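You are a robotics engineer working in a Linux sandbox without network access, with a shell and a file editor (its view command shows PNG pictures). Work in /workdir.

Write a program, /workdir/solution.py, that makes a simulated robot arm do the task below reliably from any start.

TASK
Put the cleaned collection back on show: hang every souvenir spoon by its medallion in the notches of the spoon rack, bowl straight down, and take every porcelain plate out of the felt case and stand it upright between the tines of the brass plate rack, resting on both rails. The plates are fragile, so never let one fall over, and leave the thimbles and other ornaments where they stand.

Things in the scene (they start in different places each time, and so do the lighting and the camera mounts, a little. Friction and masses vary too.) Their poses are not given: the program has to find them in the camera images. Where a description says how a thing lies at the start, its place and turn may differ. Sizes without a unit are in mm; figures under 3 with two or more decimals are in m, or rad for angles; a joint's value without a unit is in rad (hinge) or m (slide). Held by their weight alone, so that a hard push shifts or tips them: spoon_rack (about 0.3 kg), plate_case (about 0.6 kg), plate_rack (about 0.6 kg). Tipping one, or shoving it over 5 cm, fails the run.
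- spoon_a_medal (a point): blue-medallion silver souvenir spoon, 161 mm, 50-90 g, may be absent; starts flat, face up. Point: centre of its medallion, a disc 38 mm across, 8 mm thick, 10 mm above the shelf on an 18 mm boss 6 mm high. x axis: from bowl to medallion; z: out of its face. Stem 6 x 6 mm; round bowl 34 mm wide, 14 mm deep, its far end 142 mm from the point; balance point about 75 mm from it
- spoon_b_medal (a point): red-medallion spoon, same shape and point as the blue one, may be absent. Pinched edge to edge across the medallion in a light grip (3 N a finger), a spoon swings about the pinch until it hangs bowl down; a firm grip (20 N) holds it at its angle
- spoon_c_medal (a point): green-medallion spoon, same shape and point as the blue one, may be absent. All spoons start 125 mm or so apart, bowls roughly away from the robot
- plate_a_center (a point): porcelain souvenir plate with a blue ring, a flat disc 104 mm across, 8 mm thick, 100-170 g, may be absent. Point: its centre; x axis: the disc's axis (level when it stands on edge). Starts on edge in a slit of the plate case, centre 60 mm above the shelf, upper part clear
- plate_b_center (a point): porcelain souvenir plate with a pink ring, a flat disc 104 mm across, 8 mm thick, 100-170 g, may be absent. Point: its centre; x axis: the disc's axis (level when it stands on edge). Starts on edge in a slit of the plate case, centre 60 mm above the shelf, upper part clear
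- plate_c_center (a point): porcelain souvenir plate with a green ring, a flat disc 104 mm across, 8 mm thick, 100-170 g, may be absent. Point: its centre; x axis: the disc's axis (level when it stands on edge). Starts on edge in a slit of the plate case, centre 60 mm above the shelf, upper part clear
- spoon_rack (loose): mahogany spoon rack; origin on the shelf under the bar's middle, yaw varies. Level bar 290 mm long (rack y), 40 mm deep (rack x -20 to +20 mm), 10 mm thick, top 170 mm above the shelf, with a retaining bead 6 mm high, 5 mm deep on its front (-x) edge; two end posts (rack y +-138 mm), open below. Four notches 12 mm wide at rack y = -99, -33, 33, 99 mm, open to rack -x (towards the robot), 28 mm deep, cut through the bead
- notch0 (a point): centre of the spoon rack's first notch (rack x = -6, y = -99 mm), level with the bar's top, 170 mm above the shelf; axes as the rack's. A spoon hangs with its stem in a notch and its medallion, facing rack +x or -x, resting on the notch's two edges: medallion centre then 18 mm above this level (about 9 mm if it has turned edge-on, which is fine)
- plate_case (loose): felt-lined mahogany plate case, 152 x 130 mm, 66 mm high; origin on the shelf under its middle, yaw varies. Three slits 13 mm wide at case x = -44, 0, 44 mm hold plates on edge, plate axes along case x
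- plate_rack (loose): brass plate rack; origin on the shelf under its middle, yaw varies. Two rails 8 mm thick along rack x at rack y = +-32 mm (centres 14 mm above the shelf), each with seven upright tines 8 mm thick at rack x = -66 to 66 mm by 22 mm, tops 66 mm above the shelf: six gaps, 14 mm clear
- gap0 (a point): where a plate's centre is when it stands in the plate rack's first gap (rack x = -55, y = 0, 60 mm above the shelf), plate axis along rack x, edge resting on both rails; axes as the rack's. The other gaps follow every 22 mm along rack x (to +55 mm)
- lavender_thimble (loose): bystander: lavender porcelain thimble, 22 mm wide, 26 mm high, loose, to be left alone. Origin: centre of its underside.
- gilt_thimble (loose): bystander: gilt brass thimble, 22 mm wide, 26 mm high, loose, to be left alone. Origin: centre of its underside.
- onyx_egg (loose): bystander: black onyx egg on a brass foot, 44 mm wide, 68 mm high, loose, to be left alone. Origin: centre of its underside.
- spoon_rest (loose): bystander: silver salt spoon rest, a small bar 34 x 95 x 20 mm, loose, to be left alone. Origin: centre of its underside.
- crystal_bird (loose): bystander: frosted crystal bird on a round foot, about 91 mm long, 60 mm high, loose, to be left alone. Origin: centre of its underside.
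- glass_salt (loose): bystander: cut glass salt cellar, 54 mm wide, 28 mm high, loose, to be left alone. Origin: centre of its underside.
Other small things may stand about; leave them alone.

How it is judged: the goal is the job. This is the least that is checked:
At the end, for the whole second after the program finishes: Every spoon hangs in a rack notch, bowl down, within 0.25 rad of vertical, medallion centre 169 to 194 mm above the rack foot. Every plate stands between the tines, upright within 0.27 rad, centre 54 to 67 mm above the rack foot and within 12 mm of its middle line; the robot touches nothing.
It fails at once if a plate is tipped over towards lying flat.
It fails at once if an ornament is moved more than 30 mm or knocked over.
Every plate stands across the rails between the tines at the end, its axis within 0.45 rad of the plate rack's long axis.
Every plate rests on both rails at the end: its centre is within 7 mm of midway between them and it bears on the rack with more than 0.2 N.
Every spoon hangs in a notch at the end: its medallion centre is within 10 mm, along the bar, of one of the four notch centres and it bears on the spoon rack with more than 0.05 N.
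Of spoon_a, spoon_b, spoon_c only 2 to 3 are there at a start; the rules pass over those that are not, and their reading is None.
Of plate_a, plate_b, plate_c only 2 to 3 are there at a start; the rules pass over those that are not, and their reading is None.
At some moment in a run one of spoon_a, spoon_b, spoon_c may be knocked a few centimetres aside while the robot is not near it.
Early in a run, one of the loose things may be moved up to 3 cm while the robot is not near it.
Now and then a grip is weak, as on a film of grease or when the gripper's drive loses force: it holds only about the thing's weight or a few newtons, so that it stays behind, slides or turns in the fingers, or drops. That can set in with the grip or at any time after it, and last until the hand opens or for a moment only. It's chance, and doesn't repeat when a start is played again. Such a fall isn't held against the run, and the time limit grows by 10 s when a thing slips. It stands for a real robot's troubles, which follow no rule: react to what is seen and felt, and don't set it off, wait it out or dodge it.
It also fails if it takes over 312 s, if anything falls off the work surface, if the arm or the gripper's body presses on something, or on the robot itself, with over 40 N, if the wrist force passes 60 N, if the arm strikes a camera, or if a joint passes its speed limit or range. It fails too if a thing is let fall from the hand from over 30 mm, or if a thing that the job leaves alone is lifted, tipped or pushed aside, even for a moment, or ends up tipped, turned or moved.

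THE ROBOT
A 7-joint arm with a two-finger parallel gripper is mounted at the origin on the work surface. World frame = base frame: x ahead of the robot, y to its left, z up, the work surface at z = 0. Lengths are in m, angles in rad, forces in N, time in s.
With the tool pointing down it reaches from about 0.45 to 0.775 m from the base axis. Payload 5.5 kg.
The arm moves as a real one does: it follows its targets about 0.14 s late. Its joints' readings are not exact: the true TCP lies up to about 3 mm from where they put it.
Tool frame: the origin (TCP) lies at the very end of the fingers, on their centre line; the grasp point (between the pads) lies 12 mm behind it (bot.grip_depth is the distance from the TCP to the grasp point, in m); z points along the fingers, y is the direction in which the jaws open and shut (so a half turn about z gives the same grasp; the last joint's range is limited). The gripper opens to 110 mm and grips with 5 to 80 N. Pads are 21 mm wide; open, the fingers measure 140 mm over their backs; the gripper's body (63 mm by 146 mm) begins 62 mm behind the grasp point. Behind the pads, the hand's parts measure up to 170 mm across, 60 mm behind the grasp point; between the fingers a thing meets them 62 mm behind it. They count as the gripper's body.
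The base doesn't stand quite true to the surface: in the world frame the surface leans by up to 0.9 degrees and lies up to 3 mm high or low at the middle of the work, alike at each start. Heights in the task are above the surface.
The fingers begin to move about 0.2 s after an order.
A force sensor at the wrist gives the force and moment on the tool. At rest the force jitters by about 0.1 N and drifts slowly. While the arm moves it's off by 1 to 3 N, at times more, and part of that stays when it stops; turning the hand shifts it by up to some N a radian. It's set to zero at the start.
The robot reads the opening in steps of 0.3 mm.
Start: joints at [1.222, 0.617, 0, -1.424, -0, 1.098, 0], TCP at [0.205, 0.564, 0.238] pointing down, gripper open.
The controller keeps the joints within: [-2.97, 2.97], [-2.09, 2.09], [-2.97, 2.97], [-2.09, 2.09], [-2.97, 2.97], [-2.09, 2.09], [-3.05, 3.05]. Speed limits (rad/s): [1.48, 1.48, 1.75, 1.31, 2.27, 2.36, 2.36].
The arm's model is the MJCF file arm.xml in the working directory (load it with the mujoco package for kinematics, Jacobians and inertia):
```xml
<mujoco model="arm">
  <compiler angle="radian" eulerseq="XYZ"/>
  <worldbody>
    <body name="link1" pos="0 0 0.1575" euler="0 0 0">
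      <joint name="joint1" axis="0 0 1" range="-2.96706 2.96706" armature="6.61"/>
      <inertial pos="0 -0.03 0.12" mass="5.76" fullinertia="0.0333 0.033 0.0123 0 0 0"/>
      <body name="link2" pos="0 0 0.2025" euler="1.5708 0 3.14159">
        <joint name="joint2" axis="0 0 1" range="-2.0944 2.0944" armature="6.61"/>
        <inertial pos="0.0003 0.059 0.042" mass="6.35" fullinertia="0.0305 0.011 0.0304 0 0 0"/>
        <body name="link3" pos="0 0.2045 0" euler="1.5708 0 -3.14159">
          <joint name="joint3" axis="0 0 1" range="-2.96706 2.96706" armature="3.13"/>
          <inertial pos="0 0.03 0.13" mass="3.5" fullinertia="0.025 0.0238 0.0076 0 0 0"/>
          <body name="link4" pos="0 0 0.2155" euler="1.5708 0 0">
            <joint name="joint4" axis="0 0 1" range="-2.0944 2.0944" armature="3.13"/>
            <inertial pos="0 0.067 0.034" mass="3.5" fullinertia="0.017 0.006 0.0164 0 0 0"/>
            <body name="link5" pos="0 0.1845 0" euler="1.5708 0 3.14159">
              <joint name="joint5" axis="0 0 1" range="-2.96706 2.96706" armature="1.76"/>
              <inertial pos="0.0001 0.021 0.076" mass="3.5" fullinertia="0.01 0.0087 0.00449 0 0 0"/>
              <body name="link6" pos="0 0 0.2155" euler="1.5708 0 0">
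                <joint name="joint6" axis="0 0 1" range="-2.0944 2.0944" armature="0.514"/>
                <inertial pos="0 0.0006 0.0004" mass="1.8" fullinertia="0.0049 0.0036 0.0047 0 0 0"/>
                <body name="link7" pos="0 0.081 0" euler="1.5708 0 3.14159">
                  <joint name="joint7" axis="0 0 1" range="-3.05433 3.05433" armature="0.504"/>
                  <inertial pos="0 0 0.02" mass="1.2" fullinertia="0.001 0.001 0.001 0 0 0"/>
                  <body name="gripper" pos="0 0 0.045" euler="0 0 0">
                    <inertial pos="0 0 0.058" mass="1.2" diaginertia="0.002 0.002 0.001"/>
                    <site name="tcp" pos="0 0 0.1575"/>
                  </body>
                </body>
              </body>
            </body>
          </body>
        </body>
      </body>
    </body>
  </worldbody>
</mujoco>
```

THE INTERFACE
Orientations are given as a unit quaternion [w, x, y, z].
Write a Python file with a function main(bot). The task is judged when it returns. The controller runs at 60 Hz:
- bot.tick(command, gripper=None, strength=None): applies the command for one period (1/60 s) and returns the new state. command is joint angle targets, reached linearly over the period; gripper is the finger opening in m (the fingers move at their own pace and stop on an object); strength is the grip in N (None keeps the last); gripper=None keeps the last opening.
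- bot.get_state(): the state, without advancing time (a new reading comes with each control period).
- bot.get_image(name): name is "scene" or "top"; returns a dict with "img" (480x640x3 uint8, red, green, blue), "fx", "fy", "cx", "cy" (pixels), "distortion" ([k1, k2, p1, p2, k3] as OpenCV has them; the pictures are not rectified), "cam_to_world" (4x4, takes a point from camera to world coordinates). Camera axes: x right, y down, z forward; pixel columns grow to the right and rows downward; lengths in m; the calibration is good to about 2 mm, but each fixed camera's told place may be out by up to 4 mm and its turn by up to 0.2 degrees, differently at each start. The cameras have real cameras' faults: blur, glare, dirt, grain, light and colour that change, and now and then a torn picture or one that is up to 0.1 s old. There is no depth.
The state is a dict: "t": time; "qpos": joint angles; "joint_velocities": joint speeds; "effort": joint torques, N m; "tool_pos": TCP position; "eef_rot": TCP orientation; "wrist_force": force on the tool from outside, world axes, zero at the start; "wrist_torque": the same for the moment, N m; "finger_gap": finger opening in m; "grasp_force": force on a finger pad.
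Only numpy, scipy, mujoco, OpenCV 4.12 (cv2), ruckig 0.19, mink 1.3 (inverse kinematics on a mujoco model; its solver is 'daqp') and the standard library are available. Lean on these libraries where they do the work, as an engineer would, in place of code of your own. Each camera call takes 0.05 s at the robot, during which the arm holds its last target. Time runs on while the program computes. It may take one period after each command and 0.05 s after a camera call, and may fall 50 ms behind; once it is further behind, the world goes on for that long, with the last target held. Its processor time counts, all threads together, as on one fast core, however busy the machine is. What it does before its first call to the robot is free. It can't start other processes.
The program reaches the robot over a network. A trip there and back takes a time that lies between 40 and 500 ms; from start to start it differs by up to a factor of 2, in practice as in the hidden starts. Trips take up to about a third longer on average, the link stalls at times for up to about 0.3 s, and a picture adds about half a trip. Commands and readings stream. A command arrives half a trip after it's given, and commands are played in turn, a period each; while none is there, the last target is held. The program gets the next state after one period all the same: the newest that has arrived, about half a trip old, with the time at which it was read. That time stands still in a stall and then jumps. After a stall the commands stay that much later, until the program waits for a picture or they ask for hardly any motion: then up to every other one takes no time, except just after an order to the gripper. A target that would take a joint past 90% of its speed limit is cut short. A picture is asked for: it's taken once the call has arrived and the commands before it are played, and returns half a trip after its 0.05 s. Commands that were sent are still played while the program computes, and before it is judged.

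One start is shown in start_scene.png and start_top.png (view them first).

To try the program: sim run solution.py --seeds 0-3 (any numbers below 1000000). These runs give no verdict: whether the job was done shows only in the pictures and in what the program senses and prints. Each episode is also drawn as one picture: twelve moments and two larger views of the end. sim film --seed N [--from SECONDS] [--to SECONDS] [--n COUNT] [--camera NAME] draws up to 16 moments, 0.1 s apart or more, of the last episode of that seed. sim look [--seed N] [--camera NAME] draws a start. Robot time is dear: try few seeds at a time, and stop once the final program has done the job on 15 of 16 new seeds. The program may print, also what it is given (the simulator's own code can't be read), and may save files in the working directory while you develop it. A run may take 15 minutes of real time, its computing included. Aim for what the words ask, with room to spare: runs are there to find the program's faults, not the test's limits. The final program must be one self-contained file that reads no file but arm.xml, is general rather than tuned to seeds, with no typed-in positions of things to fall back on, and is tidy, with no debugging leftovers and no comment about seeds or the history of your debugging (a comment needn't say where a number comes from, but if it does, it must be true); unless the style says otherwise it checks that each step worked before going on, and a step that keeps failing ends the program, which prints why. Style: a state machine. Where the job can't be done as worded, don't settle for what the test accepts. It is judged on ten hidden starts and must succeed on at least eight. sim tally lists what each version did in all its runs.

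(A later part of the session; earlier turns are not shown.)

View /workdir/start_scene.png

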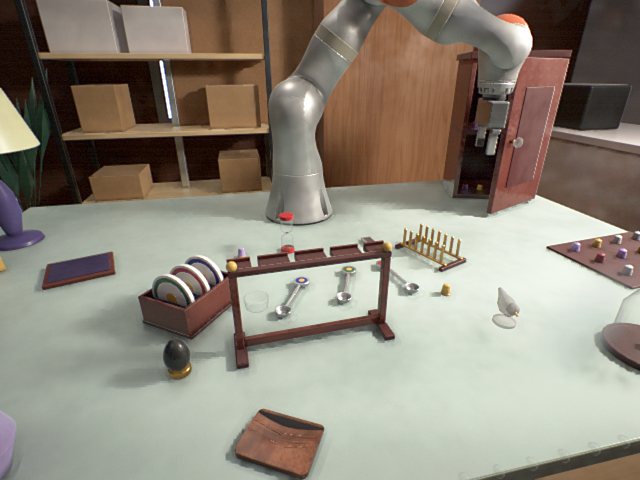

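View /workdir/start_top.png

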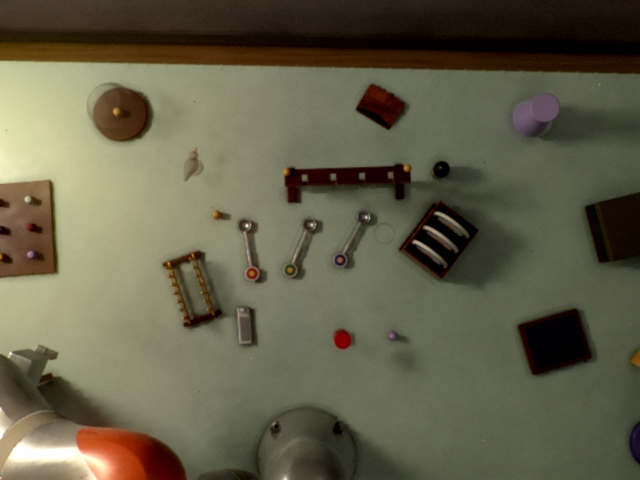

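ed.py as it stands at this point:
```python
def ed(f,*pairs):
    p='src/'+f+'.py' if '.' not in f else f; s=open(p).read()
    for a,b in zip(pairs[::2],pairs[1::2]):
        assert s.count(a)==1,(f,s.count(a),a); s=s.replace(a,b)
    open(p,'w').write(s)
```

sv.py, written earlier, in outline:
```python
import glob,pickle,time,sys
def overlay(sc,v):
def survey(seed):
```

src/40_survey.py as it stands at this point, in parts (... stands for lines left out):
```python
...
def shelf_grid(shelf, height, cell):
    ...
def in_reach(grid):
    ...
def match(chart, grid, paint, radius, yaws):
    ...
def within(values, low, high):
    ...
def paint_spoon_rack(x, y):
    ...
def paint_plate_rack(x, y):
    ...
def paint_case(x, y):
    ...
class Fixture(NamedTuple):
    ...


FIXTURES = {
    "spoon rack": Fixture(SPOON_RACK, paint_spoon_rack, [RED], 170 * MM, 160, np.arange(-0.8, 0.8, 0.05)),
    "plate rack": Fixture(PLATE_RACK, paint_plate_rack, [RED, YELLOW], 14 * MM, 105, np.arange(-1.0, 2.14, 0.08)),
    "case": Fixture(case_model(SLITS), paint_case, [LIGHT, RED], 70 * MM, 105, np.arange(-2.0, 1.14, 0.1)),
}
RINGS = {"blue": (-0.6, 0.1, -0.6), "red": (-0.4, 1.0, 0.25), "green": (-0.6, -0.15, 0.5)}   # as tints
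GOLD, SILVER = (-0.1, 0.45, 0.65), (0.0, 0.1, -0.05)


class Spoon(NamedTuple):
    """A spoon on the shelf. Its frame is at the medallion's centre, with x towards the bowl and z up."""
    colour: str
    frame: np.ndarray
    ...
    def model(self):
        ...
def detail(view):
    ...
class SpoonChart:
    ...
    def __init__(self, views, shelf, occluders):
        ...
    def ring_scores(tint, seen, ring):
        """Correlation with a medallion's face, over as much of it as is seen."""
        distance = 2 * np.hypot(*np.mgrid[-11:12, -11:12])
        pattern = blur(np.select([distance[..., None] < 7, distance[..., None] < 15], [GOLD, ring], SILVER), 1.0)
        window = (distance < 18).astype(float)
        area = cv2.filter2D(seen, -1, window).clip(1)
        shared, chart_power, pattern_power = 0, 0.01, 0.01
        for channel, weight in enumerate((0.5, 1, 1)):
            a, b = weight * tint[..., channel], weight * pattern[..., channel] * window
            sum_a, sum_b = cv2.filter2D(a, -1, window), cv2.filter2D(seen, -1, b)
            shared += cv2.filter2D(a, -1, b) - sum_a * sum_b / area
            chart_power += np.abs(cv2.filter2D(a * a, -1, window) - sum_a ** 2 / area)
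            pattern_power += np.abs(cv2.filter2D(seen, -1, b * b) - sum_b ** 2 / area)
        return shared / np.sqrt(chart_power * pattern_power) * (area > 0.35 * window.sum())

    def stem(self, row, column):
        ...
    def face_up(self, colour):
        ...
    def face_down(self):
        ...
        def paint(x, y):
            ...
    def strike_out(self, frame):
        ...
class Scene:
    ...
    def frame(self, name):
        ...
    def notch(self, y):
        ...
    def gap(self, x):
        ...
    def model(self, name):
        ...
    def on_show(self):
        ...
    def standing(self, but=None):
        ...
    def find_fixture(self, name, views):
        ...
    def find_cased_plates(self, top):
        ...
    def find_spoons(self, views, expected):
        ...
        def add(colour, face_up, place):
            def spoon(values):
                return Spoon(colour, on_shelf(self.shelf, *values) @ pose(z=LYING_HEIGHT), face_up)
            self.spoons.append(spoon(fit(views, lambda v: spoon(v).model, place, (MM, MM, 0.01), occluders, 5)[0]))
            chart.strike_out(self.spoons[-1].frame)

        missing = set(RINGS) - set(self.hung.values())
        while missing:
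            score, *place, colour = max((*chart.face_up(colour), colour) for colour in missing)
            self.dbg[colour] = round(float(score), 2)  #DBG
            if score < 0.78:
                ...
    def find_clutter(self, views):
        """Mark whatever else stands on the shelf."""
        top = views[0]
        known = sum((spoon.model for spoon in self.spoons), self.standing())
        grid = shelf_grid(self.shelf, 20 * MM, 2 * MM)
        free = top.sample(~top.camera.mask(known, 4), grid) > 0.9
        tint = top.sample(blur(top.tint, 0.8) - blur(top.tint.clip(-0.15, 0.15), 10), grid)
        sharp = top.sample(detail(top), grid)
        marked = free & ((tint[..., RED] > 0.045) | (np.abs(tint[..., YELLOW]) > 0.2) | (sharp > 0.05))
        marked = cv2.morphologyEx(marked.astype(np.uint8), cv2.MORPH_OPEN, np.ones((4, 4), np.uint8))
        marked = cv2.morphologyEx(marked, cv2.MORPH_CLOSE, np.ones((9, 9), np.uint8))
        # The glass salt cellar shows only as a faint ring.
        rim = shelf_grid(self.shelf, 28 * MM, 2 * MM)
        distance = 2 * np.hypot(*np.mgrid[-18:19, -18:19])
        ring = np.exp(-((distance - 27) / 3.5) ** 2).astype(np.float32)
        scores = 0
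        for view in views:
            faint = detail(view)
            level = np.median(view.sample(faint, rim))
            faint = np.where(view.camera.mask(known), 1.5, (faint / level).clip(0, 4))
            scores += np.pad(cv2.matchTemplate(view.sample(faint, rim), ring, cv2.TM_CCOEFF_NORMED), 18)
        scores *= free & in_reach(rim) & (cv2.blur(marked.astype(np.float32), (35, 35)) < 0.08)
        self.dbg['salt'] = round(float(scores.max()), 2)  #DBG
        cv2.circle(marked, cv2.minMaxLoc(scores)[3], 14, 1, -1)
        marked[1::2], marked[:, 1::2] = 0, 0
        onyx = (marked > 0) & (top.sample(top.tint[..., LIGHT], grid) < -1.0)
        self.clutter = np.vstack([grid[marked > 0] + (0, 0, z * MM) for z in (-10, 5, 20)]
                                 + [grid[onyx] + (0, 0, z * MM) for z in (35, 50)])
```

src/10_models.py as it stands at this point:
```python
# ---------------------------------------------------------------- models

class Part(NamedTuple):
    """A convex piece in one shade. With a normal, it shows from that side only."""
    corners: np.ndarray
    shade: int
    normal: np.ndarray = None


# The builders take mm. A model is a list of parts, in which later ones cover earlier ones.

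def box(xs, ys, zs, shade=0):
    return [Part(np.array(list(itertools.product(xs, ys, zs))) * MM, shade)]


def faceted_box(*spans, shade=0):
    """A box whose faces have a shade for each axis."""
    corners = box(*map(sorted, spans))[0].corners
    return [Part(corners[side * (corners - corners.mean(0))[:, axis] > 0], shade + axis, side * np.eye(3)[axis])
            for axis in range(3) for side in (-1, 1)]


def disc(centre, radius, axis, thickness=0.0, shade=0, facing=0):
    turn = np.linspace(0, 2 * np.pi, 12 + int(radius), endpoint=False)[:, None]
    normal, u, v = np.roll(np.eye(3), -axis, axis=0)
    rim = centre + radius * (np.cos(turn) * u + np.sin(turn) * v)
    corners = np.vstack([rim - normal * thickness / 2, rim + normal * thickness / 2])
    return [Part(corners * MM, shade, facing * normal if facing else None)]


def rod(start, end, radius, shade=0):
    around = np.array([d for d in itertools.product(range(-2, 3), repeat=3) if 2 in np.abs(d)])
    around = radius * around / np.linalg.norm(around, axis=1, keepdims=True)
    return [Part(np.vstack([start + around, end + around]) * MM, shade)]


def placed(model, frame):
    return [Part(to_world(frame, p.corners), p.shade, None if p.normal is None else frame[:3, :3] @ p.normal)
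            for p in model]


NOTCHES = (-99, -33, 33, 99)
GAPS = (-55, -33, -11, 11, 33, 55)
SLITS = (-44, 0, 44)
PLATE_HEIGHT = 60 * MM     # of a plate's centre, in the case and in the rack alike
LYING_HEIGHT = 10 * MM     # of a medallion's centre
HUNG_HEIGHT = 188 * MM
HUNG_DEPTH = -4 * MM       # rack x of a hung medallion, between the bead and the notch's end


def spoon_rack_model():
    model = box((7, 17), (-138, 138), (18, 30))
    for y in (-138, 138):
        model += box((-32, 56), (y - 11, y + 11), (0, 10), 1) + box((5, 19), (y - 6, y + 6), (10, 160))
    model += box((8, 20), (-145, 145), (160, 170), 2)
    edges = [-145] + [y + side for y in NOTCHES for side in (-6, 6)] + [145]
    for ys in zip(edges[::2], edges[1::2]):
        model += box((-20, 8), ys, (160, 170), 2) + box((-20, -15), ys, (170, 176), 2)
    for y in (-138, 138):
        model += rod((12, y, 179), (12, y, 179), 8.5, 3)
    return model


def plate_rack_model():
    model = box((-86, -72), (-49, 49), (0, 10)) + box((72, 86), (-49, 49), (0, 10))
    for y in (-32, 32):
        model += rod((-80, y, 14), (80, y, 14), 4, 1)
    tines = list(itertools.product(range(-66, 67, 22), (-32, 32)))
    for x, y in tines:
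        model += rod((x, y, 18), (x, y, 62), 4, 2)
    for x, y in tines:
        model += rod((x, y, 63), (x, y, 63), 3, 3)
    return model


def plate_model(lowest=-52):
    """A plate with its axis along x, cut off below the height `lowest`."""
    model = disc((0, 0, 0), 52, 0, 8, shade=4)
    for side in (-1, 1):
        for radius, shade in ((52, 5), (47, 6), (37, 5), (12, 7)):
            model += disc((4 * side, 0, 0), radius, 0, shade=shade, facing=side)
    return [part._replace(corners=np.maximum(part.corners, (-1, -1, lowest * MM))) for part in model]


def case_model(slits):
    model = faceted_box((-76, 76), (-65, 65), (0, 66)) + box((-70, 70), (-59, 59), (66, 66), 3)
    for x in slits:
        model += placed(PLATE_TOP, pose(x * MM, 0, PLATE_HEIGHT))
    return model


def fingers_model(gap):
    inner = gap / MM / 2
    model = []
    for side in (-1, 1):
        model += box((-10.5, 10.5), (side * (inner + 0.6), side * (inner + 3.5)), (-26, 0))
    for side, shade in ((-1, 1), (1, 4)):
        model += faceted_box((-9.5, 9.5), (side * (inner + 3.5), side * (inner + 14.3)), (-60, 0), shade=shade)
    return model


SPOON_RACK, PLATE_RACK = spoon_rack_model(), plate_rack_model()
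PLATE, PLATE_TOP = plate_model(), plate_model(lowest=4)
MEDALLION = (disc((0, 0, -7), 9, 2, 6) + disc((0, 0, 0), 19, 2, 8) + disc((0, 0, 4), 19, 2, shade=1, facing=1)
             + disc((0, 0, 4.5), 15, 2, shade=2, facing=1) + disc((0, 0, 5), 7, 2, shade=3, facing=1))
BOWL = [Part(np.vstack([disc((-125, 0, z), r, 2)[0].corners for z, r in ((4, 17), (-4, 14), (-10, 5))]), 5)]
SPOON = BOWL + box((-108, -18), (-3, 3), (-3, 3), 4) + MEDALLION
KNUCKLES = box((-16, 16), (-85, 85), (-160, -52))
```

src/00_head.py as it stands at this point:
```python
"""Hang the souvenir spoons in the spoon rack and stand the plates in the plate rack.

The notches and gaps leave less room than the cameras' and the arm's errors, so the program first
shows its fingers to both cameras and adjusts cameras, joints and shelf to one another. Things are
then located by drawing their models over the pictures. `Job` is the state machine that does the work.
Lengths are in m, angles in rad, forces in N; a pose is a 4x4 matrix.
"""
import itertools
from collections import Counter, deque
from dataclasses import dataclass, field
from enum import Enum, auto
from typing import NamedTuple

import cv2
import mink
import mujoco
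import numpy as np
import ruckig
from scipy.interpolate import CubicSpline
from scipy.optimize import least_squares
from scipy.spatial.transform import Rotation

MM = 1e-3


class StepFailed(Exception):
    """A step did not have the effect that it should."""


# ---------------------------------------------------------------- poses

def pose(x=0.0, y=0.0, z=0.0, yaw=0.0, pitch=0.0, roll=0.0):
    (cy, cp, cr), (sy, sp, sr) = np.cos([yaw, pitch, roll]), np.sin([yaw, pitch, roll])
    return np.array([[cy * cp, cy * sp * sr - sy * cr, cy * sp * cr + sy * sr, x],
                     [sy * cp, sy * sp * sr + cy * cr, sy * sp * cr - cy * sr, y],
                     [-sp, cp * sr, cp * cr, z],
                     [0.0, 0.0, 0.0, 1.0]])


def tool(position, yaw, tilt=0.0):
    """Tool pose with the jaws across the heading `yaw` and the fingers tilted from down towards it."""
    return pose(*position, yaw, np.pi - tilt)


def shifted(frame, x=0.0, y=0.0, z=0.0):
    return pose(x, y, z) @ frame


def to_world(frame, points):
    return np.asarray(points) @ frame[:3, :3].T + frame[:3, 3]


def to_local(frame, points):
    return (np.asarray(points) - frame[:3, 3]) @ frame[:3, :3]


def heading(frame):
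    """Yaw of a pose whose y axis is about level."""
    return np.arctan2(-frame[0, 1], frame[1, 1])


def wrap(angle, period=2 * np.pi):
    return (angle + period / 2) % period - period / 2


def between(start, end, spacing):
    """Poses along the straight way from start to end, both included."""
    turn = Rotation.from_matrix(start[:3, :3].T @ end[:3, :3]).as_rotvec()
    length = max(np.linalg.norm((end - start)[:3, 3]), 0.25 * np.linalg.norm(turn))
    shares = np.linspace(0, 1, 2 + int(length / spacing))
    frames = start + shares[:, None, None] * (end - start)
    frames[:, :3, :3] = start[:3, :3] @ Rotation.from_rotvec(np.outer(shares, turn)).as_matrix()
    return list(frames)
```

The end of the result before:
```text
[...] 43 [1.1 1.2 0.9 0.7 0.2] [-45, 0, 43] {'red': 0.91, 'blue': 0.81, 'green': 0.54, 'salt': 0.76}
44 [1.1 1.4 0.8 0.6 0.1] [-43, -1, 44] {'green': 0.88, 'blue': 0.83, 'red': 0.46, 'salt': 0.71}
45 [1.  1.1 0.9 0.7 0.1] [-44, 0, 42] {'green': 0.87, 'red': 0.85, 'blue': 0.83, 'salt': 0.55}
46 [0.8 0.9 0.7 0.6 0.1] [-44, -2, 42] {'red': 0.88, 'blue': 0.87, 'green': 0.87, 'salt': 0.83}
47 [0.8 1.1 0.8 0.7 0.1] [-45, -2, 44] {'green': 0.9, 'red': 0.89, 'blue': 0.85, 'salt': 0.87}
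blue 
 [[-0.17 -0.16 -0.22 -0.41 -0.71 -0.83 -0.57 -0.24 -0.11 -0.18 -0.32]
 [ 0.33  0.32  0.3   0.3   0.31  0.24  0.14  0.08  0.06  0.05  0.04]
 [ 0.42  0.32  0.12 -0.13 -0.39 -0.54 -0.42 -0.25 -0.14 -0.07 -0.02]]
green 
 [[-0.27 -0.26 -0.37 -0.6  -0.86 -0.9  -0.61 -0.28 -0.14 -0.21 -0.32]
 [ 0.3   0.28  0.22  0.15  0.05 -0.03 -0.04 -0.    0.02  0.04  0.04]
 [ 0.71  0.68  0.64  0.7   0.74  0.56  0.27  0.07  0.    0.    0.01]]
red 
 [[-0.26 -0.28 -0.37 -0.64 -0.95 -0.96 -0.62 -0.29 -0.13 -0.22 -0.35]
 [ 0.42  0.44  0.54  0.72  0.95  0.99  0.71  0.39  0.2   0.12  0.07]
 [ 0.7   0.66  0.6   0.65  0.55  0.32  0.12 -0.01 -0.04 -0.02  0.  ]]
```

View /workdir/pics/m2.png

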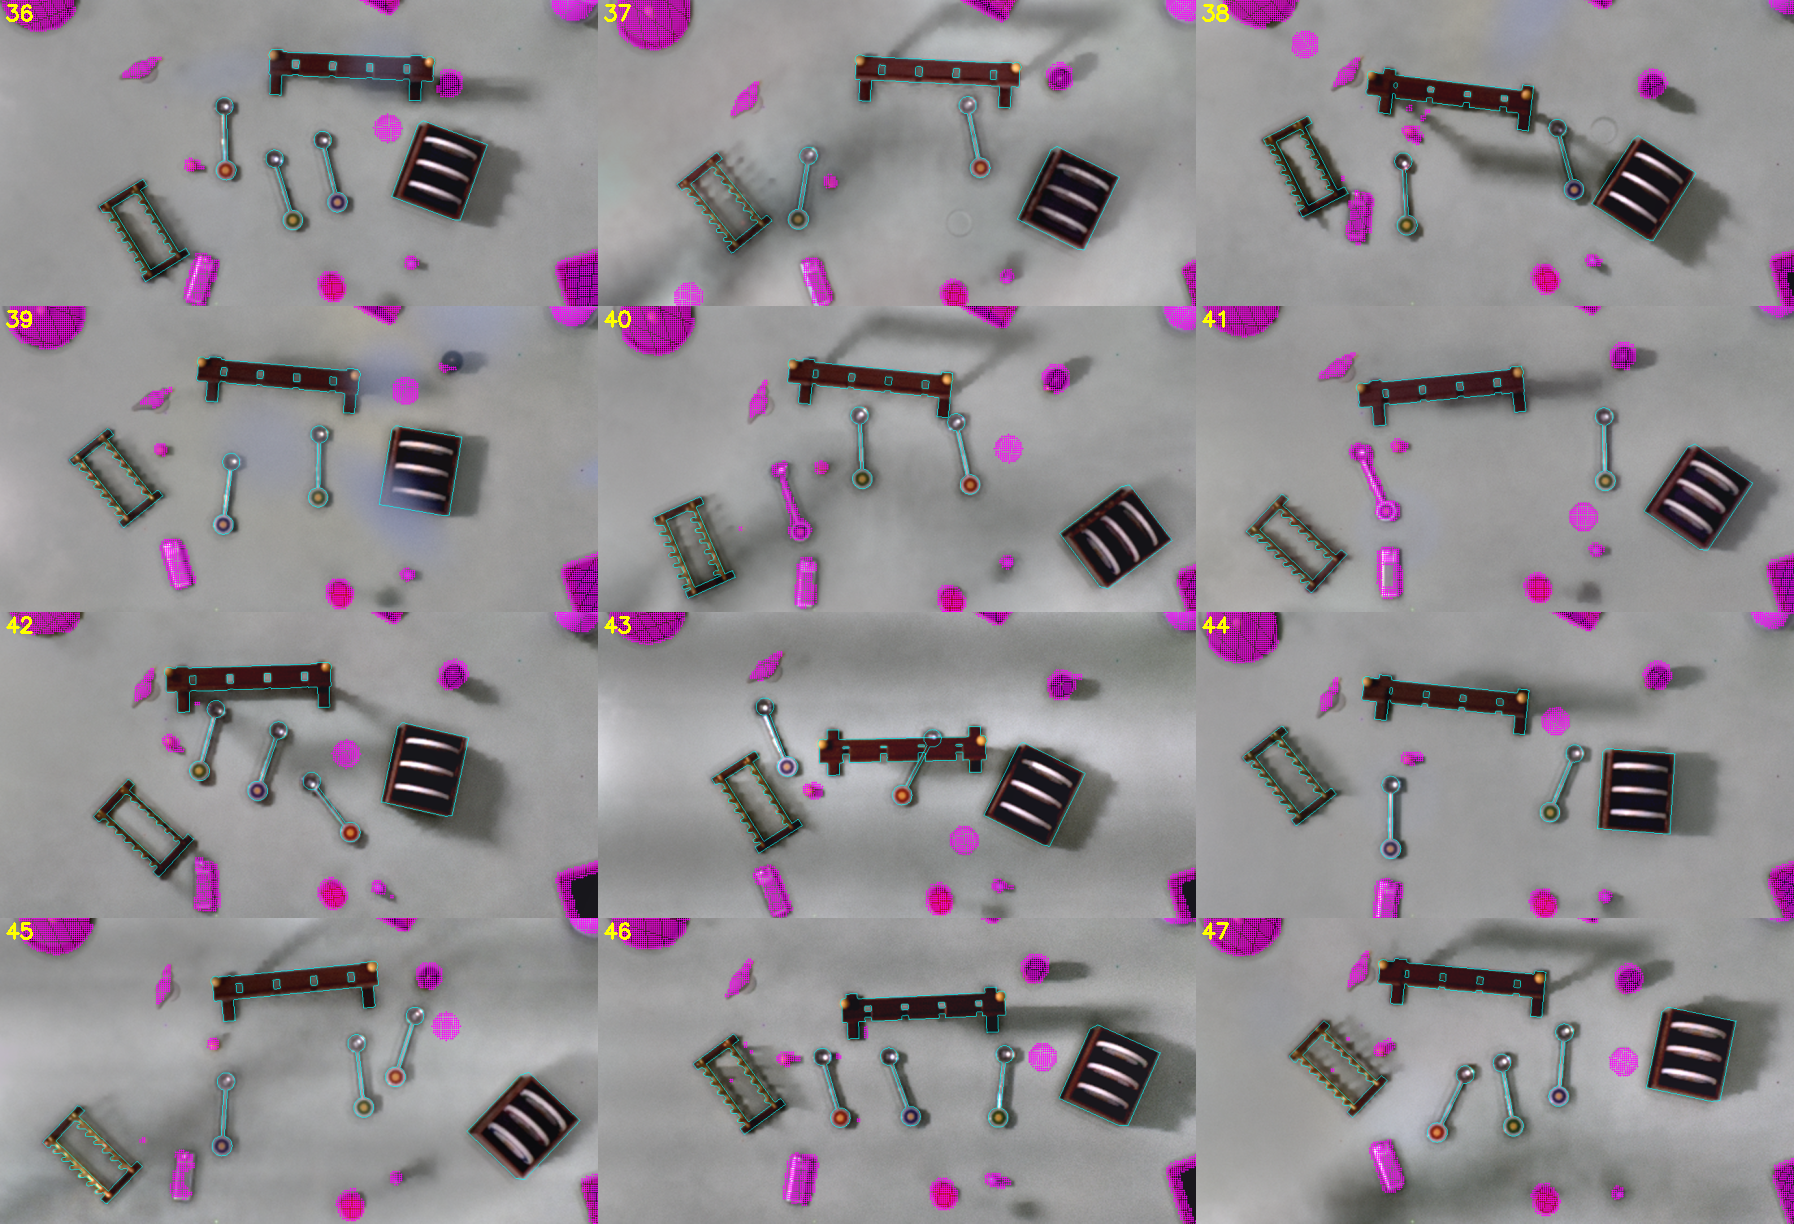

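```bash
cd /workdir; export OMP_NUM_THREADS=1 OPENBLAS_NUM_THREADS=1; python - <<'E'
from ed import ed
ed('40_survey','"blue": (-0.6, 0.1, -0.6), "red": (-0.4, 1.0, 0.25), "green": (-0.6, -0.15, 0.5)','"blue": (-0.9, 0.25, -0.6), "red": (-1.0, 1.0, 0.35), "green": (-0.95, -0.08, 0.6)',
'(-0.1, 0.45, 0.65), (0.0, 0.1, -0.05)','(-0.2, 0.35, 0.55), (-0.1, 0.08, -0.05)','distance[..., None] < 15','distance[..., None] < 13.5','score < 0.78','score < 0.66','rounds=6','rounds=8',
'''        marked = cv2.morphologyEx(marked, cv2.MORPH_CLOSE''','''        _, blobs, sizes, _ = cv2.connectedComponentsWithStats(marked)
        marked[sizes[blobs, cv2.CC_STAT_AREA] < 36] = 0
        marked = cv2.morphologyEx(marked, cv2.MORPH_CLOSE''',
'''            faint = detail(view)
            level = np.median(view.sample(faint, rim))
            faint = np.where(view.camera.mask(known), 1.5, (faint / level).clip(0, 4))
            scores += np.pad(cv2.matchTemplate(view.sample(faint, rim), ring, cv2.TM_CCOEFF_NORMED), 18)
''','''            lines = blur(view.tint[..., LIGHT], 1.5) - blur(view.tint[..., LIGHT], 0.6)
            lines = view.sample(lines.clip(-0.03, 0.03) * ~view.camera.mask(known), rim)
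            likeness = cv2.filter2D(lines, -1, ring - blur(ring, 2))
            scores += np.abs(likeness) / np.sqrt(cv2.blur(lines ** 2, (35, 35)) + 2e-5)
''','(distance - 27) / 3.5','(distance - 27) / 2.5',"round(float(scores.max()), 2)","round(float(scores.max()), 2), rim.reshape(-1,3)[scores.argmax(),:2].round(2)")
ed('10_models','4.5), 15, 2','4.5), 13.5, 2')
E
cat > src/60_plan.py <<'E'
# ---------------------------------------------------------------- planning

SAFE_HEIGHT = 0.24          # finger tips at this height pass over everything
TIP_HEIGHT = 3 * MM         # of the finger tips above the shelf when they take a spoon
PLATE_GRIP = 18 * MM        # from a plate's centre up to the finger tips
PLATE_OPENING = 32 * MM


def outline(model):
    """Points about 5 mm apart on the surface of a model's solid parts."""
    points = []
    for part in model:
        low, high = part.corners.min(0), part.corners.max(0)
        if (high > low).all():
            axes = [np.linspace(a, b, 2 + int((b - a) / (5 * MM))) for a, b in zip(low, high)]
            grid = np.stack(np.meshgrid(*axes), axis=-1).reshape(-1, 3)
            faces = ConvexHull(part.corners).equations
            depth = (grid @ faces[:, :3].T + faces[:, 3]).max(1)
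            points.append(grid[np.abs(depth) < 3 * MM])
    return np.vstack(points)


OUTLINES = {"spoon rack": outline(SPOON_RACK), "plate rack": outline(PLATE_RACK), "spoon": outline(SPOON),
            "case": outline(box((-76, 76), (-65, 65), (0, 66))), "plate": outline(PLATE)}


def blocks(*spans):
    """Boxes for clearance checks, from their (x, y, z) spans in mm."""
    return np.array(spans, float).reshape(-1, 3, 2) * MM


def hand_blocks(opening):
    """Fingers, knuckles, body, flange and wrist; all but the fingers with room added."""
    inner = opening / MM / 2
    return blocks([(-10.5, 10.5), (-inner - 15, inner + 15), (-74, 0)],
                  [(-17, 17), (-inner - 33, inner + 33), (-74, -60)],
                  [(-35, 35), (-77, 77), (-160, -70)],
                  [(-55, 55), (-55, 55), (-200, -155)],
                  [(-72, 72), (-72, 72), (-360, -200)])


LYING_SPOON = blocks([(-19, 19), (-19, 19), (-4, 4)], [(0, 110), (-3, 3), (-3, 3)], [(108, 142), (-17, 17), (-10, 4)])
HELD_SPOON = blocks([(-20, 20), (-17, 17), (0, 140)])
HELD_PLATE = blocks([(-52, 52), (-4, 4), (-34, 75)])
NO_LOAD = blocks()


class Obstacles:
    """Points on everything in the scene but the spoon, or the plate in the slit, that is to be taken."""

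    def __init__(self, scene, but=None):
        things = [(name, scene.frame(name)) for name in scene.places]
        things += [("spoon", s.frame @ pose(yaw=np.pi)) for s in scene.spoons if s.colour != but]
        things += [("spoon", scene.notch(y) @ pose(pitch=-np.pi / 2)) for y in scene.hung]
        things += [("plate", scene.gap(x)) for x in scene.racked]
        things += [("plate", scene.frame("case") @ pose(x * MM, 0, PLATE_HEIGHT)) for x in scene.cased if x != but]
        self.points = np.vstack([to_world(frame, OUTLINES[name]) for name, frame in things] + [scene.clutter])

    def room(self, frames, boxes, enough=0.05):
        """Least distance from the boxes, at any of the frames, to an obstacle."""
        low, high = boxes[..., 0].min(0) - enough, boxes[..., 1].max(0) + enough
        reach = np.vstack([to_world(frame, list(itertools.product(*zip(low, high)))) for frame in frames])
        points = self.points[((self.points > reach.min(0)) & (self.points < reach.max(0))).all(1)]
        for frame in frames:
            local = to_local(frame, points)
            local = local[((local > low) & (local < high)).all(1), None]
            outside = np.maximum(boxes[..., 0] - local, local - boxes[..., 1]).clip(0)
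            enough = np.sqrt((outside ** 2).sum(2).min(initial=enough ** 2))
            if enough == 0:
                break
        return enough


def along(*waypoints):
    return [frame for a, b in itertools.pairwise(waypoints) for frame in between(a, b, 20 * MM)]


def at_height(frame, z):
    return shifted(frame, z=z - frame[2, 3])


class Grasp(NamedTuple):
    approach: list      # tool poses: overhead, just short of the thing, and around it
    opening: float
    width: float
    room: float
    onward: list = ()   # tool poses to pass through once the thing is held


class Planner:
    """Chooses grasps, places and routes that are within reach and keep clear of things."""

    def __init__(self, scene, kinematics):
        self.scene, self.kinematics = scene, kinematics

    def reachable(self, *frames):
        return all(self.kinematics.inverse(frame) is not None for frame in frames)

    def route_height(self, start, goal, boxes, margin):
        """Lowest height at which the hand can swing from over the start to over the goal."""
        obstacles, lowest = Obstacles(self.scene), max(start[2, 3], goal[2, 3])
        margin = min(margin, obstacles.room([start, goal], boxes) - 2 * MM)
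        for height in np.arange(lowest, max(lowest, 0.38) + 0.01, 0.02):
            ends = [self.kinematics.inverse(at_height(frame, height)) for frame in (start, goal)]
            if ends[0] is None or ends[1] is None:
                break
            steps = 3 + int(np.linalg.norm((goal - start)[:2, 3]) / (25 * MM))
            if obstacles.room([self.kinematics.forward(q) for q in np.linspace(*ends, steps)], boxes) > max(margin, 0):
                return height
        raise StepFailed("no clear route")

    def showing_poses(self, view):
        """Poses spread over the work area in which the view shows the fingers against a plain background."""
        scene, obstacles, camera = self.scene, Obstacles(self.scene), view.camera
        spots = np.array([(r * np.cos(b), r * np.sin(b), z) for r in np.arange(0.46, 0.77, 0.05)
                          for b in np.arange(-0.8, 0.9, 0.06) for z in (0.11, 0.17, SAFE_HEIGHT)])
        busy = (np.abs(view.tint[..., LIGHT]) > 0.3) | (view.bare.mean(2) < 0.7 * np.percentile(view.bare, 75))
        busy = cv2.blur(busy + 3.0 * camera.mask(placed(SPOON_RACK, scene.frame("spoon rack"))), (51, 35))
        penalty = 0.4 * view.sample(busy, spots[None] + (0, 0, 20 * MM))[0]
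        anchors = [scene.gap(0), scene.notch(99), scene.notch(-99), scene.frame("case")]
        anchors = [frame[:3, 3] for frame in anchors]
        anchors += [(anchors[0] + 2 * anchors[3]) / 3, anchors[0]]
        poses = []
        for anchor in anchors:
            for spot in spots[np.argsort(np.linalg.norm(spots - anchor, axis=1) + penalty)]:
                frame = tool(spot, np.arctan2(*(camera.frame[:3, 3] - spot)[1::-1]))
                column = along(frame, at_height(frame, SAFE_HEIGHT))
                if obstacles.room(column, hand_blocks(50 * MM)) > 40 * MM and self.reachable(frame, column[-1]):
                    poses.append(frame)
                    penalty += np.linalg.norm(spots - spot, axis=1) < 0.12
                    break
        return poses

    def low_grasp(self, obstacles, point, yaw, width, room):
        """A way down to something that lies on the shelf, tilted if the hand has to duck under the rack."""
        outward = np.sign(np.cos(yaw - np.arctan2(point[1], point[0])))
        for tilt, spare in itertools.product((0.0, 0.12, 0.24, 0.34, 0.44), (14 * MM, 8 * MM)):
            depth = (LYING_HEIGHT - TIP_HEIGHT - 8 * MM * np.sin(tilt)) / np.cos(tilt)
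            around, boxes = tool(point, yaw, outward * tilt) @ pose(z=depth), hand_blocks(width + spare)
            if obstacles.room([around], boxes, room) < room:
                continue
            short = around @ pose(z=-20 * MM)
            for back in (0.0, 0.03, 0.06, 0.09):
                overhead = at_height(tool(point, yaw) @ pose(outward * back), SAFE_HEIGHT)
                found = obstacles.room(along(around, short, overhead), boxes, 2 * room)
                if found >= room and self.reachable(overhead, short, around):
                    return Grasp([overhead, short, around], width + spare, width, found)
        return None

    def spoon_pick(self, spoon, room, obstacles=None):
        """Pinch the medallion, draw the spoon back as far as it takes to get clear, and raise it."""
        obstacles = obstacles or Obstacles(self.scene, but=spoon.colour)
        for turn in (0.0, np.pi) if spoon.face_up else (np.pi, 0.0):
            yaw = heading(spoon.frame) + turn
            grasp = self.low_grasp(obstacles, spoon.frame[:3, 3], yaw, 38 * MM, room)
            for back in np.arange(0, 0.16, 0.015) if grasp else ():
                drawn = spoon.frame @ pose(-back)
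                low = tool(drawn[:3, 3], yaw) @ pose(z=LYING_HEIGHT - TIP_HEIGHT - 1.5 * MM)
                onward = [low, at_height(low, SAFE_HEIGHT - 0.03)]
                rising = [drawn @ pose(z=z, pitch=np.arcsin(min(z / 0.13, 0.93))) for z in np.arange(0.01, 0.21, 0.015)]
                if (obstacles.room(rising, LYING_SPOON, room) >= min(room, obstacles.room([drawn], LYING_SPOON) / 2 + 1e-4)
                        and obstacles.room(along(grasp.approach[-1], *onward), hand_blocks(38 * MM), room) >= room
                        and (not back or obstacles.room(along(spoon.frame, drawn), LYING_SPOON[:1], room) >= room)
                        and self.reachable(*onward)):
                    return grasp._replace(onward=onward)
        return None

    def spoon_slide(self, spoon, room):
        """Take a hemmed-in spoon wherever the fingers fit, and slide it to where it can be picked."""
        obstacles, yaw = Obstacles(self.scene, but=spoon.colour), wrap(heading(spoon.frame), np.pi)
        holds = [(x * MM, 0.0, 6 * MM) for x in (75, 60, 90, 42)]
        holds += [(0.0, turn, 38 * MM) for turn in (0.0, 0.4, -0.4, 0.75, -0.75)]
        grasps = [self.low_grasp(obstacles, to_world(spoon.frame, (x, 0, 0)), yaw + turn, width, room)
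                  for x, turn, width in holds]
        grasps = [grasp for grasp in grasps if grasp]
        least = min(room, obstacles.room([spoon.frame], LYING_SPOON) / 2)
        for distance, bearing in itertools.product((0.025, 0.05, 0.08, 0.12), np.arange(0, 6.2, np.pi / 6)):
            shift = self.scene.shelf[:3, :3] @ (distance * np.cos(bearing), distance * np.sin(bearing), 1 * MM)
            moved = spoon._replace(frame=shifted(spoon.frame, *shift))
            if not grasps or obstacles.room(between(spoon.frame, moved.frame, 8 * MM)[:0:-1], LYING_SPOON, 0.02) <= least:
                continue
            for grasp in grasps:
                there = [shifted(frame, *shift) for frame in grasp.approach[::-1]]
                if (obstacles.room(along(grasp.approach[-1], *there), hand_blocks(grasp.opening), room) >= room
                        and self.reachable(*there)):
                    if self.spoon_pick(moved, room + 4 * MM, obstacles):
                        return grasp._replace(onward=there)
                    break
        return None

    def plate_pick(self, slit, room):
        case = self.scene.frame("case")
        point = to_world(case, ((slit + self.scene.cased[slit]) / 2 * MM, 0, PLATE_HEIGHT + PLATE_GRIP))
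        around = tool(point, heading(case) + np.pi / 2)
        approach = [at_height(around, 0.2), shifted(around, z=45 * MM), around]
        found = Obstacles(self.scene, but=slit).room(along(*approach), hand_blocks(PLATE_OPENING))
        return Grasp(approach, PLATE_OPENING, 8 * MM, found) if found >= room and self.reachable(*approach) else None

    def seat(self, gap):
        """Tool pose that holds a plate standing in a gap."""
        return self.scene.gap(gap) @ tool((0, 0, PLATE_GRIP), np.pi / 2)

    def best_gap(self):
        """The first of a set of free gaps, one for each plate left, that leaves the hand the most room."""
        obstacles, boxes = Obstacles(self.scene), hand_blocks(22 * MM)
        ways = {x: along(self.seat(x), at_height(self.seat(x), SAFE_HEIGHT)) for x in GAPS}
        rooms = {x: obstacles.room(way, boxes, 10 * MM) for x, way in ways.items() if self.reachable(way[0], way[-1])}
        options = []
        for gaps in itertools.combinations(set(rooms) - self.scene.racked, len(self.scene.cased)):
            spacing = np.diff(sorted([*gaps, *self.scene.racked]))
            options.append((min(rooms[x] for x in gaps) > 0, spacing.min(initial=44),
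                            round(min(rooms[x] for x in gaps), 3), spacing.sum(), max(gaps, key=abs)))
        return max(options)[-1] if options and max(options)[0] else None

    def hang_poses(self, notch):
        """Poses of the pinch with the tool's axes: in front of a notch, in it, and let down."""
        for tilt in (0.0, 0.1, 0.2, 0.3):
            poses = [self.scene.notch(notch) @ tool(at, 0.0, tilt) for at in ((-0.07, 0, 0.03), (0, 0, 0.02), (0, 0, 0))]
            if self.reachable(*poses, shifted(poses[1], x=0.015, z=0.04)):
                return poses
        return None

    def best_notch(self, tried):
        """A free notch with a clear way in; the middle ones leave the fingers more room."""
        obstacles, options = Obstacles(self.scene), []
        for notch in set(NOTCHES) - set(self.scene.hung):
            if poses := self.hang_poses(notch):
                room = min(obstacles.room(between(*poses[:2], 20 * MM)[:2], HELD_SPOON, 8 * MM),
                           obstacles.room(poses[:2], hand_blocks(38 * MM), 8 * MM))
                options.append((round(room, 3), -tried[notch], -abs(notch), -np.hypot(*poses[2][:2, 3]), notch))
        if not options:
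            raise StepFailed("no free notch is within reach")
        return max(options)[-1]


E
sed -i 's/^from scipy.spatial.transform/from scipy.spatial import ConvexHull\n&/' src/00_head.py
cat > pl.py <<'E'
from sv import *
def go(seed):
    sc,V=survey(seed);P=Planner(sc,Kinematics());t=time.time();o=[]
    n=len(P.showing_poses(V[1]));o.append(f'show {n} {time.time()-t:.1f}s rack {np.round(sc.places["spoon rack"],2)}')
    for s in sc.spoons:
        t=time.time();g=P.spoon_pick(s,.004)
        if g:o.append(f'{s.colour[0]} pick room{g.room*1e3:.0f} tilt{np.arccos(-g.approach[2][2,2]):.2f} back{np.linalg.norm((g.onward[0]-s.frame)[:2,3])*1e3:.0f} {time.time()-t:.1f}s')
        else:
            g=P.spoon_slide(s,.004);o.append(f'{s.colour[0]} SLIDE {g and (g.width,(g.onward[0]-g.approach[2])[:2,3])} {time.time()-t:.1f}s')
    o.append(str([bool(P.plate_pick(x,.004)) for x in sc.cased]+[P.best_gap(),P.best_notch(Counter())]+[bool(P.hang_poses(n)) for n in NOTCHES]).replace('True','1'))
    print(seed,'P',' | '.join(o),flush=True)
if __name__=='__main__':
    from multiprocessing import Pool
    Pool(4).map(go,range(48))
E
python pl.py | sort -n > log; grep -v ' P ' log | cut -d']' -f2-; grep ' P ' log | sed 's/ pick room8 tilt0.00 back0 0.0s//g'
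```

```text
 [-44, 0, 42] {'green': 0.93, 'blue': 0.86, 'red': 0.78, 'salt': (113.94, array([ 0.59, -0.21]))}
 [-43, -1, 43] {'red': 0.93, 'green': 0.93, 'blue': 0.92, 'salt': (114.76, array([ 0.71, -0.28]))}
 [-45, 0, 45] {'red': 0.93, 'green': 0.92, 'blue': 0.41, 'salt': (112.45, array([ 0.58, -0.2 ]))}
 [-45, 0, 43] {'blue': 0.94, 'green': 0.92, 'red': 0.57, 'salt': (141.08, array([ 0.53, -0.2 ]))}
 [-45, 0, 43] {'red': 0.92, 'green': 0.91, 'blue': 0.89, 'salt': (129.71, array([ 0.62, -0.19]))}
 [-45, 0, 44] {'blue': 0.95, 'red': 0.93, 'green': 0.9, 'salt': (130.32, array([ 0.5 , -0.25]))}
 [-46, -1, 45] {'green': 0.93, 'red': 0.92, 'blue': 0.91, 'salt': (130.38, array([ 0.53, -0.2 ]))}
 [-45, 0, 43] {'green': 0.93, 'red': 0.93, 'blue': 0.42, 'salt': (123.57, array([ 0.53, -0.23]))}
 [-44, 0, 43] {'blue': 0.94, 'red': 0.94, 'green': 0.92, 'salt': (104.4, array([ 0.61, -0.2 ]))}
 [-44, -1, 43] {'red': 0.95, 'green': 0.94, 'blue': 0.88, 'salt': (124.35, array([ 0.62, -0.27]))}
 [-45, 0, 44] {'red': 0.95, 'green': 0.93, 'blue': 0.92, 'salt': (128.03, array([ 0.53, -0.23]))}
 [-44, -2, 43] {'red': 0.94, 'green': 0.9, 'blue': 0.27, 'salt': (100.53, array([ 0.61, -0.2 ]))}
 [-50, -6, 38] {'green': 0.95, 'blue': 0.94, 'red': 0.91, 'salt': (119.38, array([ 0.57, -0.22]))}
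 [-43, 0, 44] {'red': 0.94, 'blue': 0.92, 'green': 0.52, 'salt': (108.15, array([ 0.55, -0.22]))}
 [-44, 1, 43] {'red': 0.93, 'green': 0.93, 'blue': 0.9, 'salt': (81.44, array([ 0.52, -0.12]))}
 [-44, -1, 43] {'green': 0.93, 'red': 0.93, 'blue': 0.37, 'salt': (141.13, array([ 0.7 , -0.31]))}
 [-45, 0, 45] {'blue': 0.91, 'red': 0.91, 'green': 0.89, 'salt': (113.11, array([ 0.56, -0.11]))}
 [-44, 1, 44] {'green': 0.93, 'blue': 0.91, 'red': 0.91, 'salt': (159.25, array([ 0.59, -0.18]))}
 [-43, 0, 43] {'red': 0.92, 'green': 0.91, 'blue': 0.9, 'salt': (111.16, array([ 0.58, -0.16]))}
 [-45, -1, 42] {'green': 0.93, 'blue': 0.91, 'red': 0.5, 'salt': (112.98, array([ 0.69, -0.21]))}
 [-45, 0, 44] {'blue': 0.94, 'green': 0.93, 'red': 0.93, 'salt': (115.68, array([ 0.54, -0.24]))}
 [-44, -1, 43] {'green': 0.93, 'red': 0.9, 'blue': 0.87, 'salt': (135.38, array([ 0.58, -0.26]))}
 [-44, 0, 44] {'red': 0.94, 'green': 0.92, 'blue': 0.81, 'salt': (91.93, array([ 0.63, -0.14]))}
 [-45, -1, 43] {'red': 0.95, 'blue': 0.92, 'green': 0.9, 'salt': (134.46, array([ 0.7 , -0.31]))}
 [-44, -2, 43] {'red': 0.93, 'blue': 0.89, 'green': 0.56, 'salt': (133.99, array([ 0.61, -0.21]))}
 [-46, -2, 42] {'red': 0.93, 'green': 0.92, 'blue': 0.9, 'salt': (99.47, array([ 0.59, -0.3 ]))}
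 [-43, -1, 42] {'blue': 0.94, 'green': 0.92, 'red': 0.43, 'salt': (118.86, array([ 0.61, -0.23]))}
 [-44, 0, 43] {'red': 0.93, 'green': 0.93, 'blue': 0.91, 'salt': (95.49, array([ 0.58, -0.17]))}
 [-44, 0, 43] {'red': 0.91, 'blue': 0.91, 'green': 0.4, 'salt': (116.82, array([ 0.58, -0.23]))}
 [-44, -1, 44] {'green': 0.96, 'red': 0.93, 'blue': 0.4, 'salt': (125.99, array([ 0.56, -0.23]))}
 [-43, 0, 43] {'red': 0.94, 'green': 0.94, 'blue': 0.91, 'salt': (107.59, array([ 0.55, -0.23]))}
 [-46, -3, 43] {'red': 0.92, 'green': 0.92, 'blue': 0.35, 'salt': (135.66, array([ 0.53, -0.17]))}
 [-44, -1, 44] {'red': 0.95, 'blue': 0.92, 'green': 0.48, 'salt': (119.52, array([ 0.61, -0.33]))}
 [-45, 0, 43] {'green': 0.92, 'red': 0.92, 'blue': 0.92, 'salt': (99.11, array([ 0.55, -0.3 ]))}
 [-44, -1, 43] {'red': 0.95, 'green': 0.92, 'blue': 0.83, 'salt': (91.36, array([ 0.53, -0.23]))}
 [-43, -2, 43] {'red': 0.95, 'green': 0.94, 'blue': 0.93, 'salt': (102.17, array([ 0.55, -0.19]))}
 [-44, -1, 45] {'green': 0.94, 'blue': 0.93, 'red': 0.92, 'salt': (140.7, array([ 0.6 , -0.19]))}
 [-44, 0, 44] {'red': 0.93, 'green': 0.9, 'blue': 0.34, 'salt': (119.58, array([ 0.44, -0.1 ]))}
 [-44, 0, 44] {'blue': 0.94, 'green': 0.92, 'red': 0.53, 'salt': (92.05, array([ 0.59, -0.19]))}
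 [-46, -1, 43] {'blue': 0.92, 'green': 0.9, 'red': 0.44, 'salt': (104.62, array([ 0.71, -0.22]))}
 [-44, -1, 44] {'green': 0.93, 'red': 0.92, 'blue': 0.92, 'salt': (162.04, array([ 0.59, -0.2 ]))}
 [-44, 0, 43] {'green': 0.93, 'blue': 0.86, 'red': 0.56, 'salt': (135.66, array([ 0.43, -0.16]))}
 [-44, 0, 44] {'red': 0.93, 'green': 0.92, 'blue': 0.9, 'salt': (131.92, array([ 0.57, -0.11]))}
 [-45, 0, 43] {'red': 0.95, 'blue': 0.91, 'green': 0.56, 'salt': (105.88, array([ 0.41, -0.13]))}
 [-43, -1, 44] {'green': 0.95, 'blue': 0.89, 'red': 0.52, 'salt': (111.29, array([ 0.66, -0.12]))}
 [-44, 0, 42] {'green': 0.95, 'blue': 0.92, 'red': 0.92, 'salt': (131.63, array([ 0.64, -0.27]))}
 [-44, -2, 43] {'green': 0.95, 'blue': 0.95, 'red': 0.93, 'salt': (139.2, array([ 0.56, -0.28]))}
 [-45, -2, 44] {'red': 0.96, 'green': 0.95, 'blue': 0.94, 'salt': (136.21, array([ 0.56, -0.24]))}
0 P show 6 0.0s rack [ 0.72  0.06 -0.14] | g | b | r | [1, 1, 1, 55, -33, 1, 1, 1, 1]
1 P show 6 0.1s rack [ 0.55 -0.05 -0.08] | r SLIDE None 0.2s | g pick room4 tilt0.00 back0 0.0s | b pick room6 tilt0.12 back45 0.0s | [1, 1, 1, 55, 33, 1, 1, 1, 1]
2 P show 6 0.1s rack [ 0.69  0.1  -0.08] | r | g | [1, 1, 1, 55, -33, 1, 1, 1, 1]
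3 P show 6 0.1s rack [0.68 0.01 0.03] | b pick room5 tilt0.00 back0 0.0s | g | [1, 1, 1, 55, 33, 1, 1, 1, 1]
4 P show 6 0.0s rack [ 0.7   0.02 -0.12] | r | g | b | [1, 1, 1, 55, -33, 1, 1, 1, 1]
5 P show 6 0.0s rack [ 0.71  0.1  -0.06] | b SLIDE (0.006, array([ 0.025, -0.   ])) 0.1s | r SLIDE (0.006, array([-0.05, -0.  ])) 0.2s | g pick room5 tilt0.00 back0 0.0s | [1, 1, 1, 55, -33, 1, 1, 1, 1]
6 P show 6 0.0s rack [ 0.71  0.06 -0.03] | g pick room7 tilt0.00 back0 0.0s | r pick room7 tilt0.00 back0 0.0s | b pick room7 tilt0.00 back0 0.0s | [1, 1, 1, 55, -33, 1, 1, 1, 1]
7 P show 6 0.0s rack [ 0.71  0.13 -0.01] | g SLIDE (0.006, array([0.022, 0.012])) 0.2s | r | [1, 1, 1, 55, -33, 1, 1, 1, 1]
8 P show 6 0.0s rack [0.61 0.1  0.07] | b | r pick room7 tilt0.00 back0 0.0s | g pick room8 tilt0.24 back45 0.0s | [1, 1, 1, 55, -33, 1, 1, 1, 1]
9 P show 6 0.0s rack [ 0.67 -0.03  0.06] | r | g | b | [1, 1, 1, 55, 33, 1, 1, 1, 1]
10 P show 6 0.0s rack [0.62 0.06 0.13] | r | g | b | [1, 1, 1, 55, 33, 1, 1, 1, 1]
11 P show 6 0.0s rack [ 0.68  0.01 -0.01] | r | g | [1, 1, 1, 55, -33, 1, 1, 1, 1]
12 P show 6 0.0s rack [ 0.7   0.15 -0.1 ] | g | b | r pick room7 tilt0.00 back0 0.0s | [1, 1, 1, 55, -33, 1, 1, 1, 1]
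13 P show 6 0.0s rack [0.69 0.1  0.01] | r | b | [1, 1, 1, 55, -33, 1, 1, 1, 1]
14 P show 6 0.1s rack [ 0.69 -0.01 -0.14] | r | g | b SLIDE (0.038, array([ 0.025, -0.   ])) 0.2s | [1, 1, 1, 55, -33, 1, 1, 1, 1]
15 P show 6 0.1s rack [ 0.71  0.03 -0.14] | g | r SLIDE (0.006, array([0.022, 0.012])) 0.1s | [1, 1, 1, 55, -33, 1, 1, 1, 1]
16 P show 6 0.0s rack [ 0.59  0.11 -0.04] | b SLIDE (0.006, array([0.013, 0.022])) 0.2s | r SLIDE (0.006, array([ 0.   , -0.025])) 0.6s | g | [1, 1, 1, 55, -33, 1, 1, 1, 1]
17 P show 6 0.1s rack [ 0.68 -0.14 -0.04] | g | b pick room7 tilt0.00 back0 0.0s | r | [1, 1, 1, 55, 33, 1, 1, 1, 1]
18 P show 6 0.0s rack [ 0.69 -0.08 -0.13] | r pick room5 tilt0.24 back0 0.0s | g SLIDE (0.006, array([-0.069,  0.04 ])) 0.4s | b | [1, 1, 1, 55, -33, 1, 1, 1, 1]
19 P show 6 0.1s rack [ 0.65  0.05 -0.13] | g pick room4 tilt0.12 back45 0.0s | b | [1, 1, 1, 55, -33, 1, 1, 1, 1]
20 P show 6 0.0s rack [ 0.67 -0.07  0.01] | b | g | r | [1, 1, 1, 55, 33, 1, 1, 1, 1]
21 P show 6 0.1s rack [ 0.71 -0.02 -0.12] | g | r | b | [1, 1, 1, 55, -33, 1, 1, 1, 1]
22 P show 6 0.1s rack [ 0.7   0.03 -0.13] | r | g | b | [1, 1, 1, 55, -33, 1, 1, 1, 1]
23 P show 6 0.1s rack [ 0.58  0.14 -0.11] | r | b SLIDE (0.006, array([0.022, 0.012])) 0.1s | g SLIDE (0.006, array([0.043, 0.025])) 0.6s | [1, 1, 1, 55, -33, 1, 1, 1, 1]
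24 P show 6 0.1s rack [0.67 0.03 0.01] | r | b | [1, 1, 1, 55, -33, 1, 1, 1, 1]
25 P show 6 0.0s rack [ 0.67 -0.15 -0.04] | r | g | b | [1, 1, 1, 55, 33, 1, 1, 1, 1]
26 P show 6 0.1s rack [0.63 0.   0.07] | b | g | [1, 1, 1, 55, 33, 1, 1, 1, 1]
27 P show 6 0.1s rack [0.71 0.08 0.06] | r | g | b | [1, 1, 1, 55, -33, 1, 1, 1, 1]
28 P show 6 0.0s rack [ 0.7   0.08 -0.14] | r | b | [1, 1, 1, 55, -33, 1, 1, 1, 1]
29 P show 6 0.0s rack [ 0.65 -0.   -0.07] | g | r | [1, 1, 1, 55, -33, 1, 1, 1, 1]
30 P show 6 0.0s rack [0.69 0.03 0.04] | r SLIDE (0.006, array([ 0.05, -0.  ])) 0.3s | g | b | [1, 1, 1, 55, -33, 1, 1, 1, 1]
31 P show 6 0.1s rack [ 0.6  -0.09 -0.01] | r | g | [1, 1, 1, 55, 33, 1, 1, 1, 1]
32 P show 6 0.1s rack [ 0.66  0.02 -0.05] | r pick room8 tilt0.00 back30 0.0s | b | [1, 1, 1, 55, -33, 1, 1, 1, 1]
33 P show 6 0.1s rack [ 0.56 -0.09 -0.07] | g pick room8 tilt0.00 back30 0.0s | r | b | [1, 1, 1, 55, 33, 1, 1, 1, 1]
34 P show 6 0.1s rack [ 0.72 -0.05 -0.12] | r | g | b | [1, 1, 1, 55, -33, 1, 1, 1, 1]
35 P show 6 0.0s rack [0.65 0.04 0.14] | r pick room8 tilt0.00 back30 0.0s | g | b | [1, 1, 1, 55, 33, 1, 1, 1, 1]
36 P show 6 0.0s rack [ 0.7  -0.11 -0.03] | g | b | r SLIDE (0.006, array([-0.022,  0.012])) 0.2s | [1, 1, 1, 55, 33, 1, 1, 1, 1]
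37 P show 6 0.1s rack [ 0.71 -0.05 -0.07] | r | g pick room7 tilt0.00 back0 0.0s | [1, 1, 1, 55, 33, 1, 1, 1, 1]
38 P show 6 0.1s rack [ 0.64  0.1  -0.1 ] | b SLIDE (0.006, array([0.022, 0.012])) 0.2s | g SLIDE (0.038, array([-0.012, -0.022])) 0.6s | [1, 1, 1, 55, -33, 1, 1, 1, 1]
39 P show 6 0.0s rack [ 0.7   0.03 -0.09] | b | g | [1, 1, 1, 55, -33, 1, 1, 1, 1]
40 P show 6 0.0s rack [ 0.71  0.06 -0.11] | g | r pick room8 tilt0.00 back15 0.0s | b | [1, 1, 1, 55, -33, 1, 1, 1, 1]
41 P show 6 0.0s rack [0.66 0.1  0.1 ] | g | b | [1, 1, 1, 55, -33, 1, 1, 1, 1]
42 P show 6 0.1s rack [0.69 0.08 0.06] | r | g pick room8 tilt0.12 back0 0.0s | b | [1, 1, 1, 55, -33, 1, 1, 1, 1]
43 P show 6 0.1s rack [ 0.57 -0.01  0.04] | r pick room8 tilt0.24 back45 0.0s | b SLIDE None 0.5s | [1, 1, 1, 55, 33, 1, 1, 1, 1]
44 P show 6 0.1s rack [ 0.69  0.09 -0.13] | g | b | [1, 1, 1, 55, -33, 1, 1, 1, 1]
45 P show 6 0.0s rack [0.7  0.02 0.1 ] | g | b | r | [1, 1, 1, 55, 33, 1, 1, 1, 1]
46 P show 6 0.0s rack [ 0.65 -0.04  0.04] | g | b | r | [1, 1, 1, 55, 33, 1, 1, 1, 1]
47 P show 6 0.1s rack [ 0.7   0.06 -0.12] | r | g | b | [1, 1, 1, 55, -33, 1, 1, 1, 1]
```

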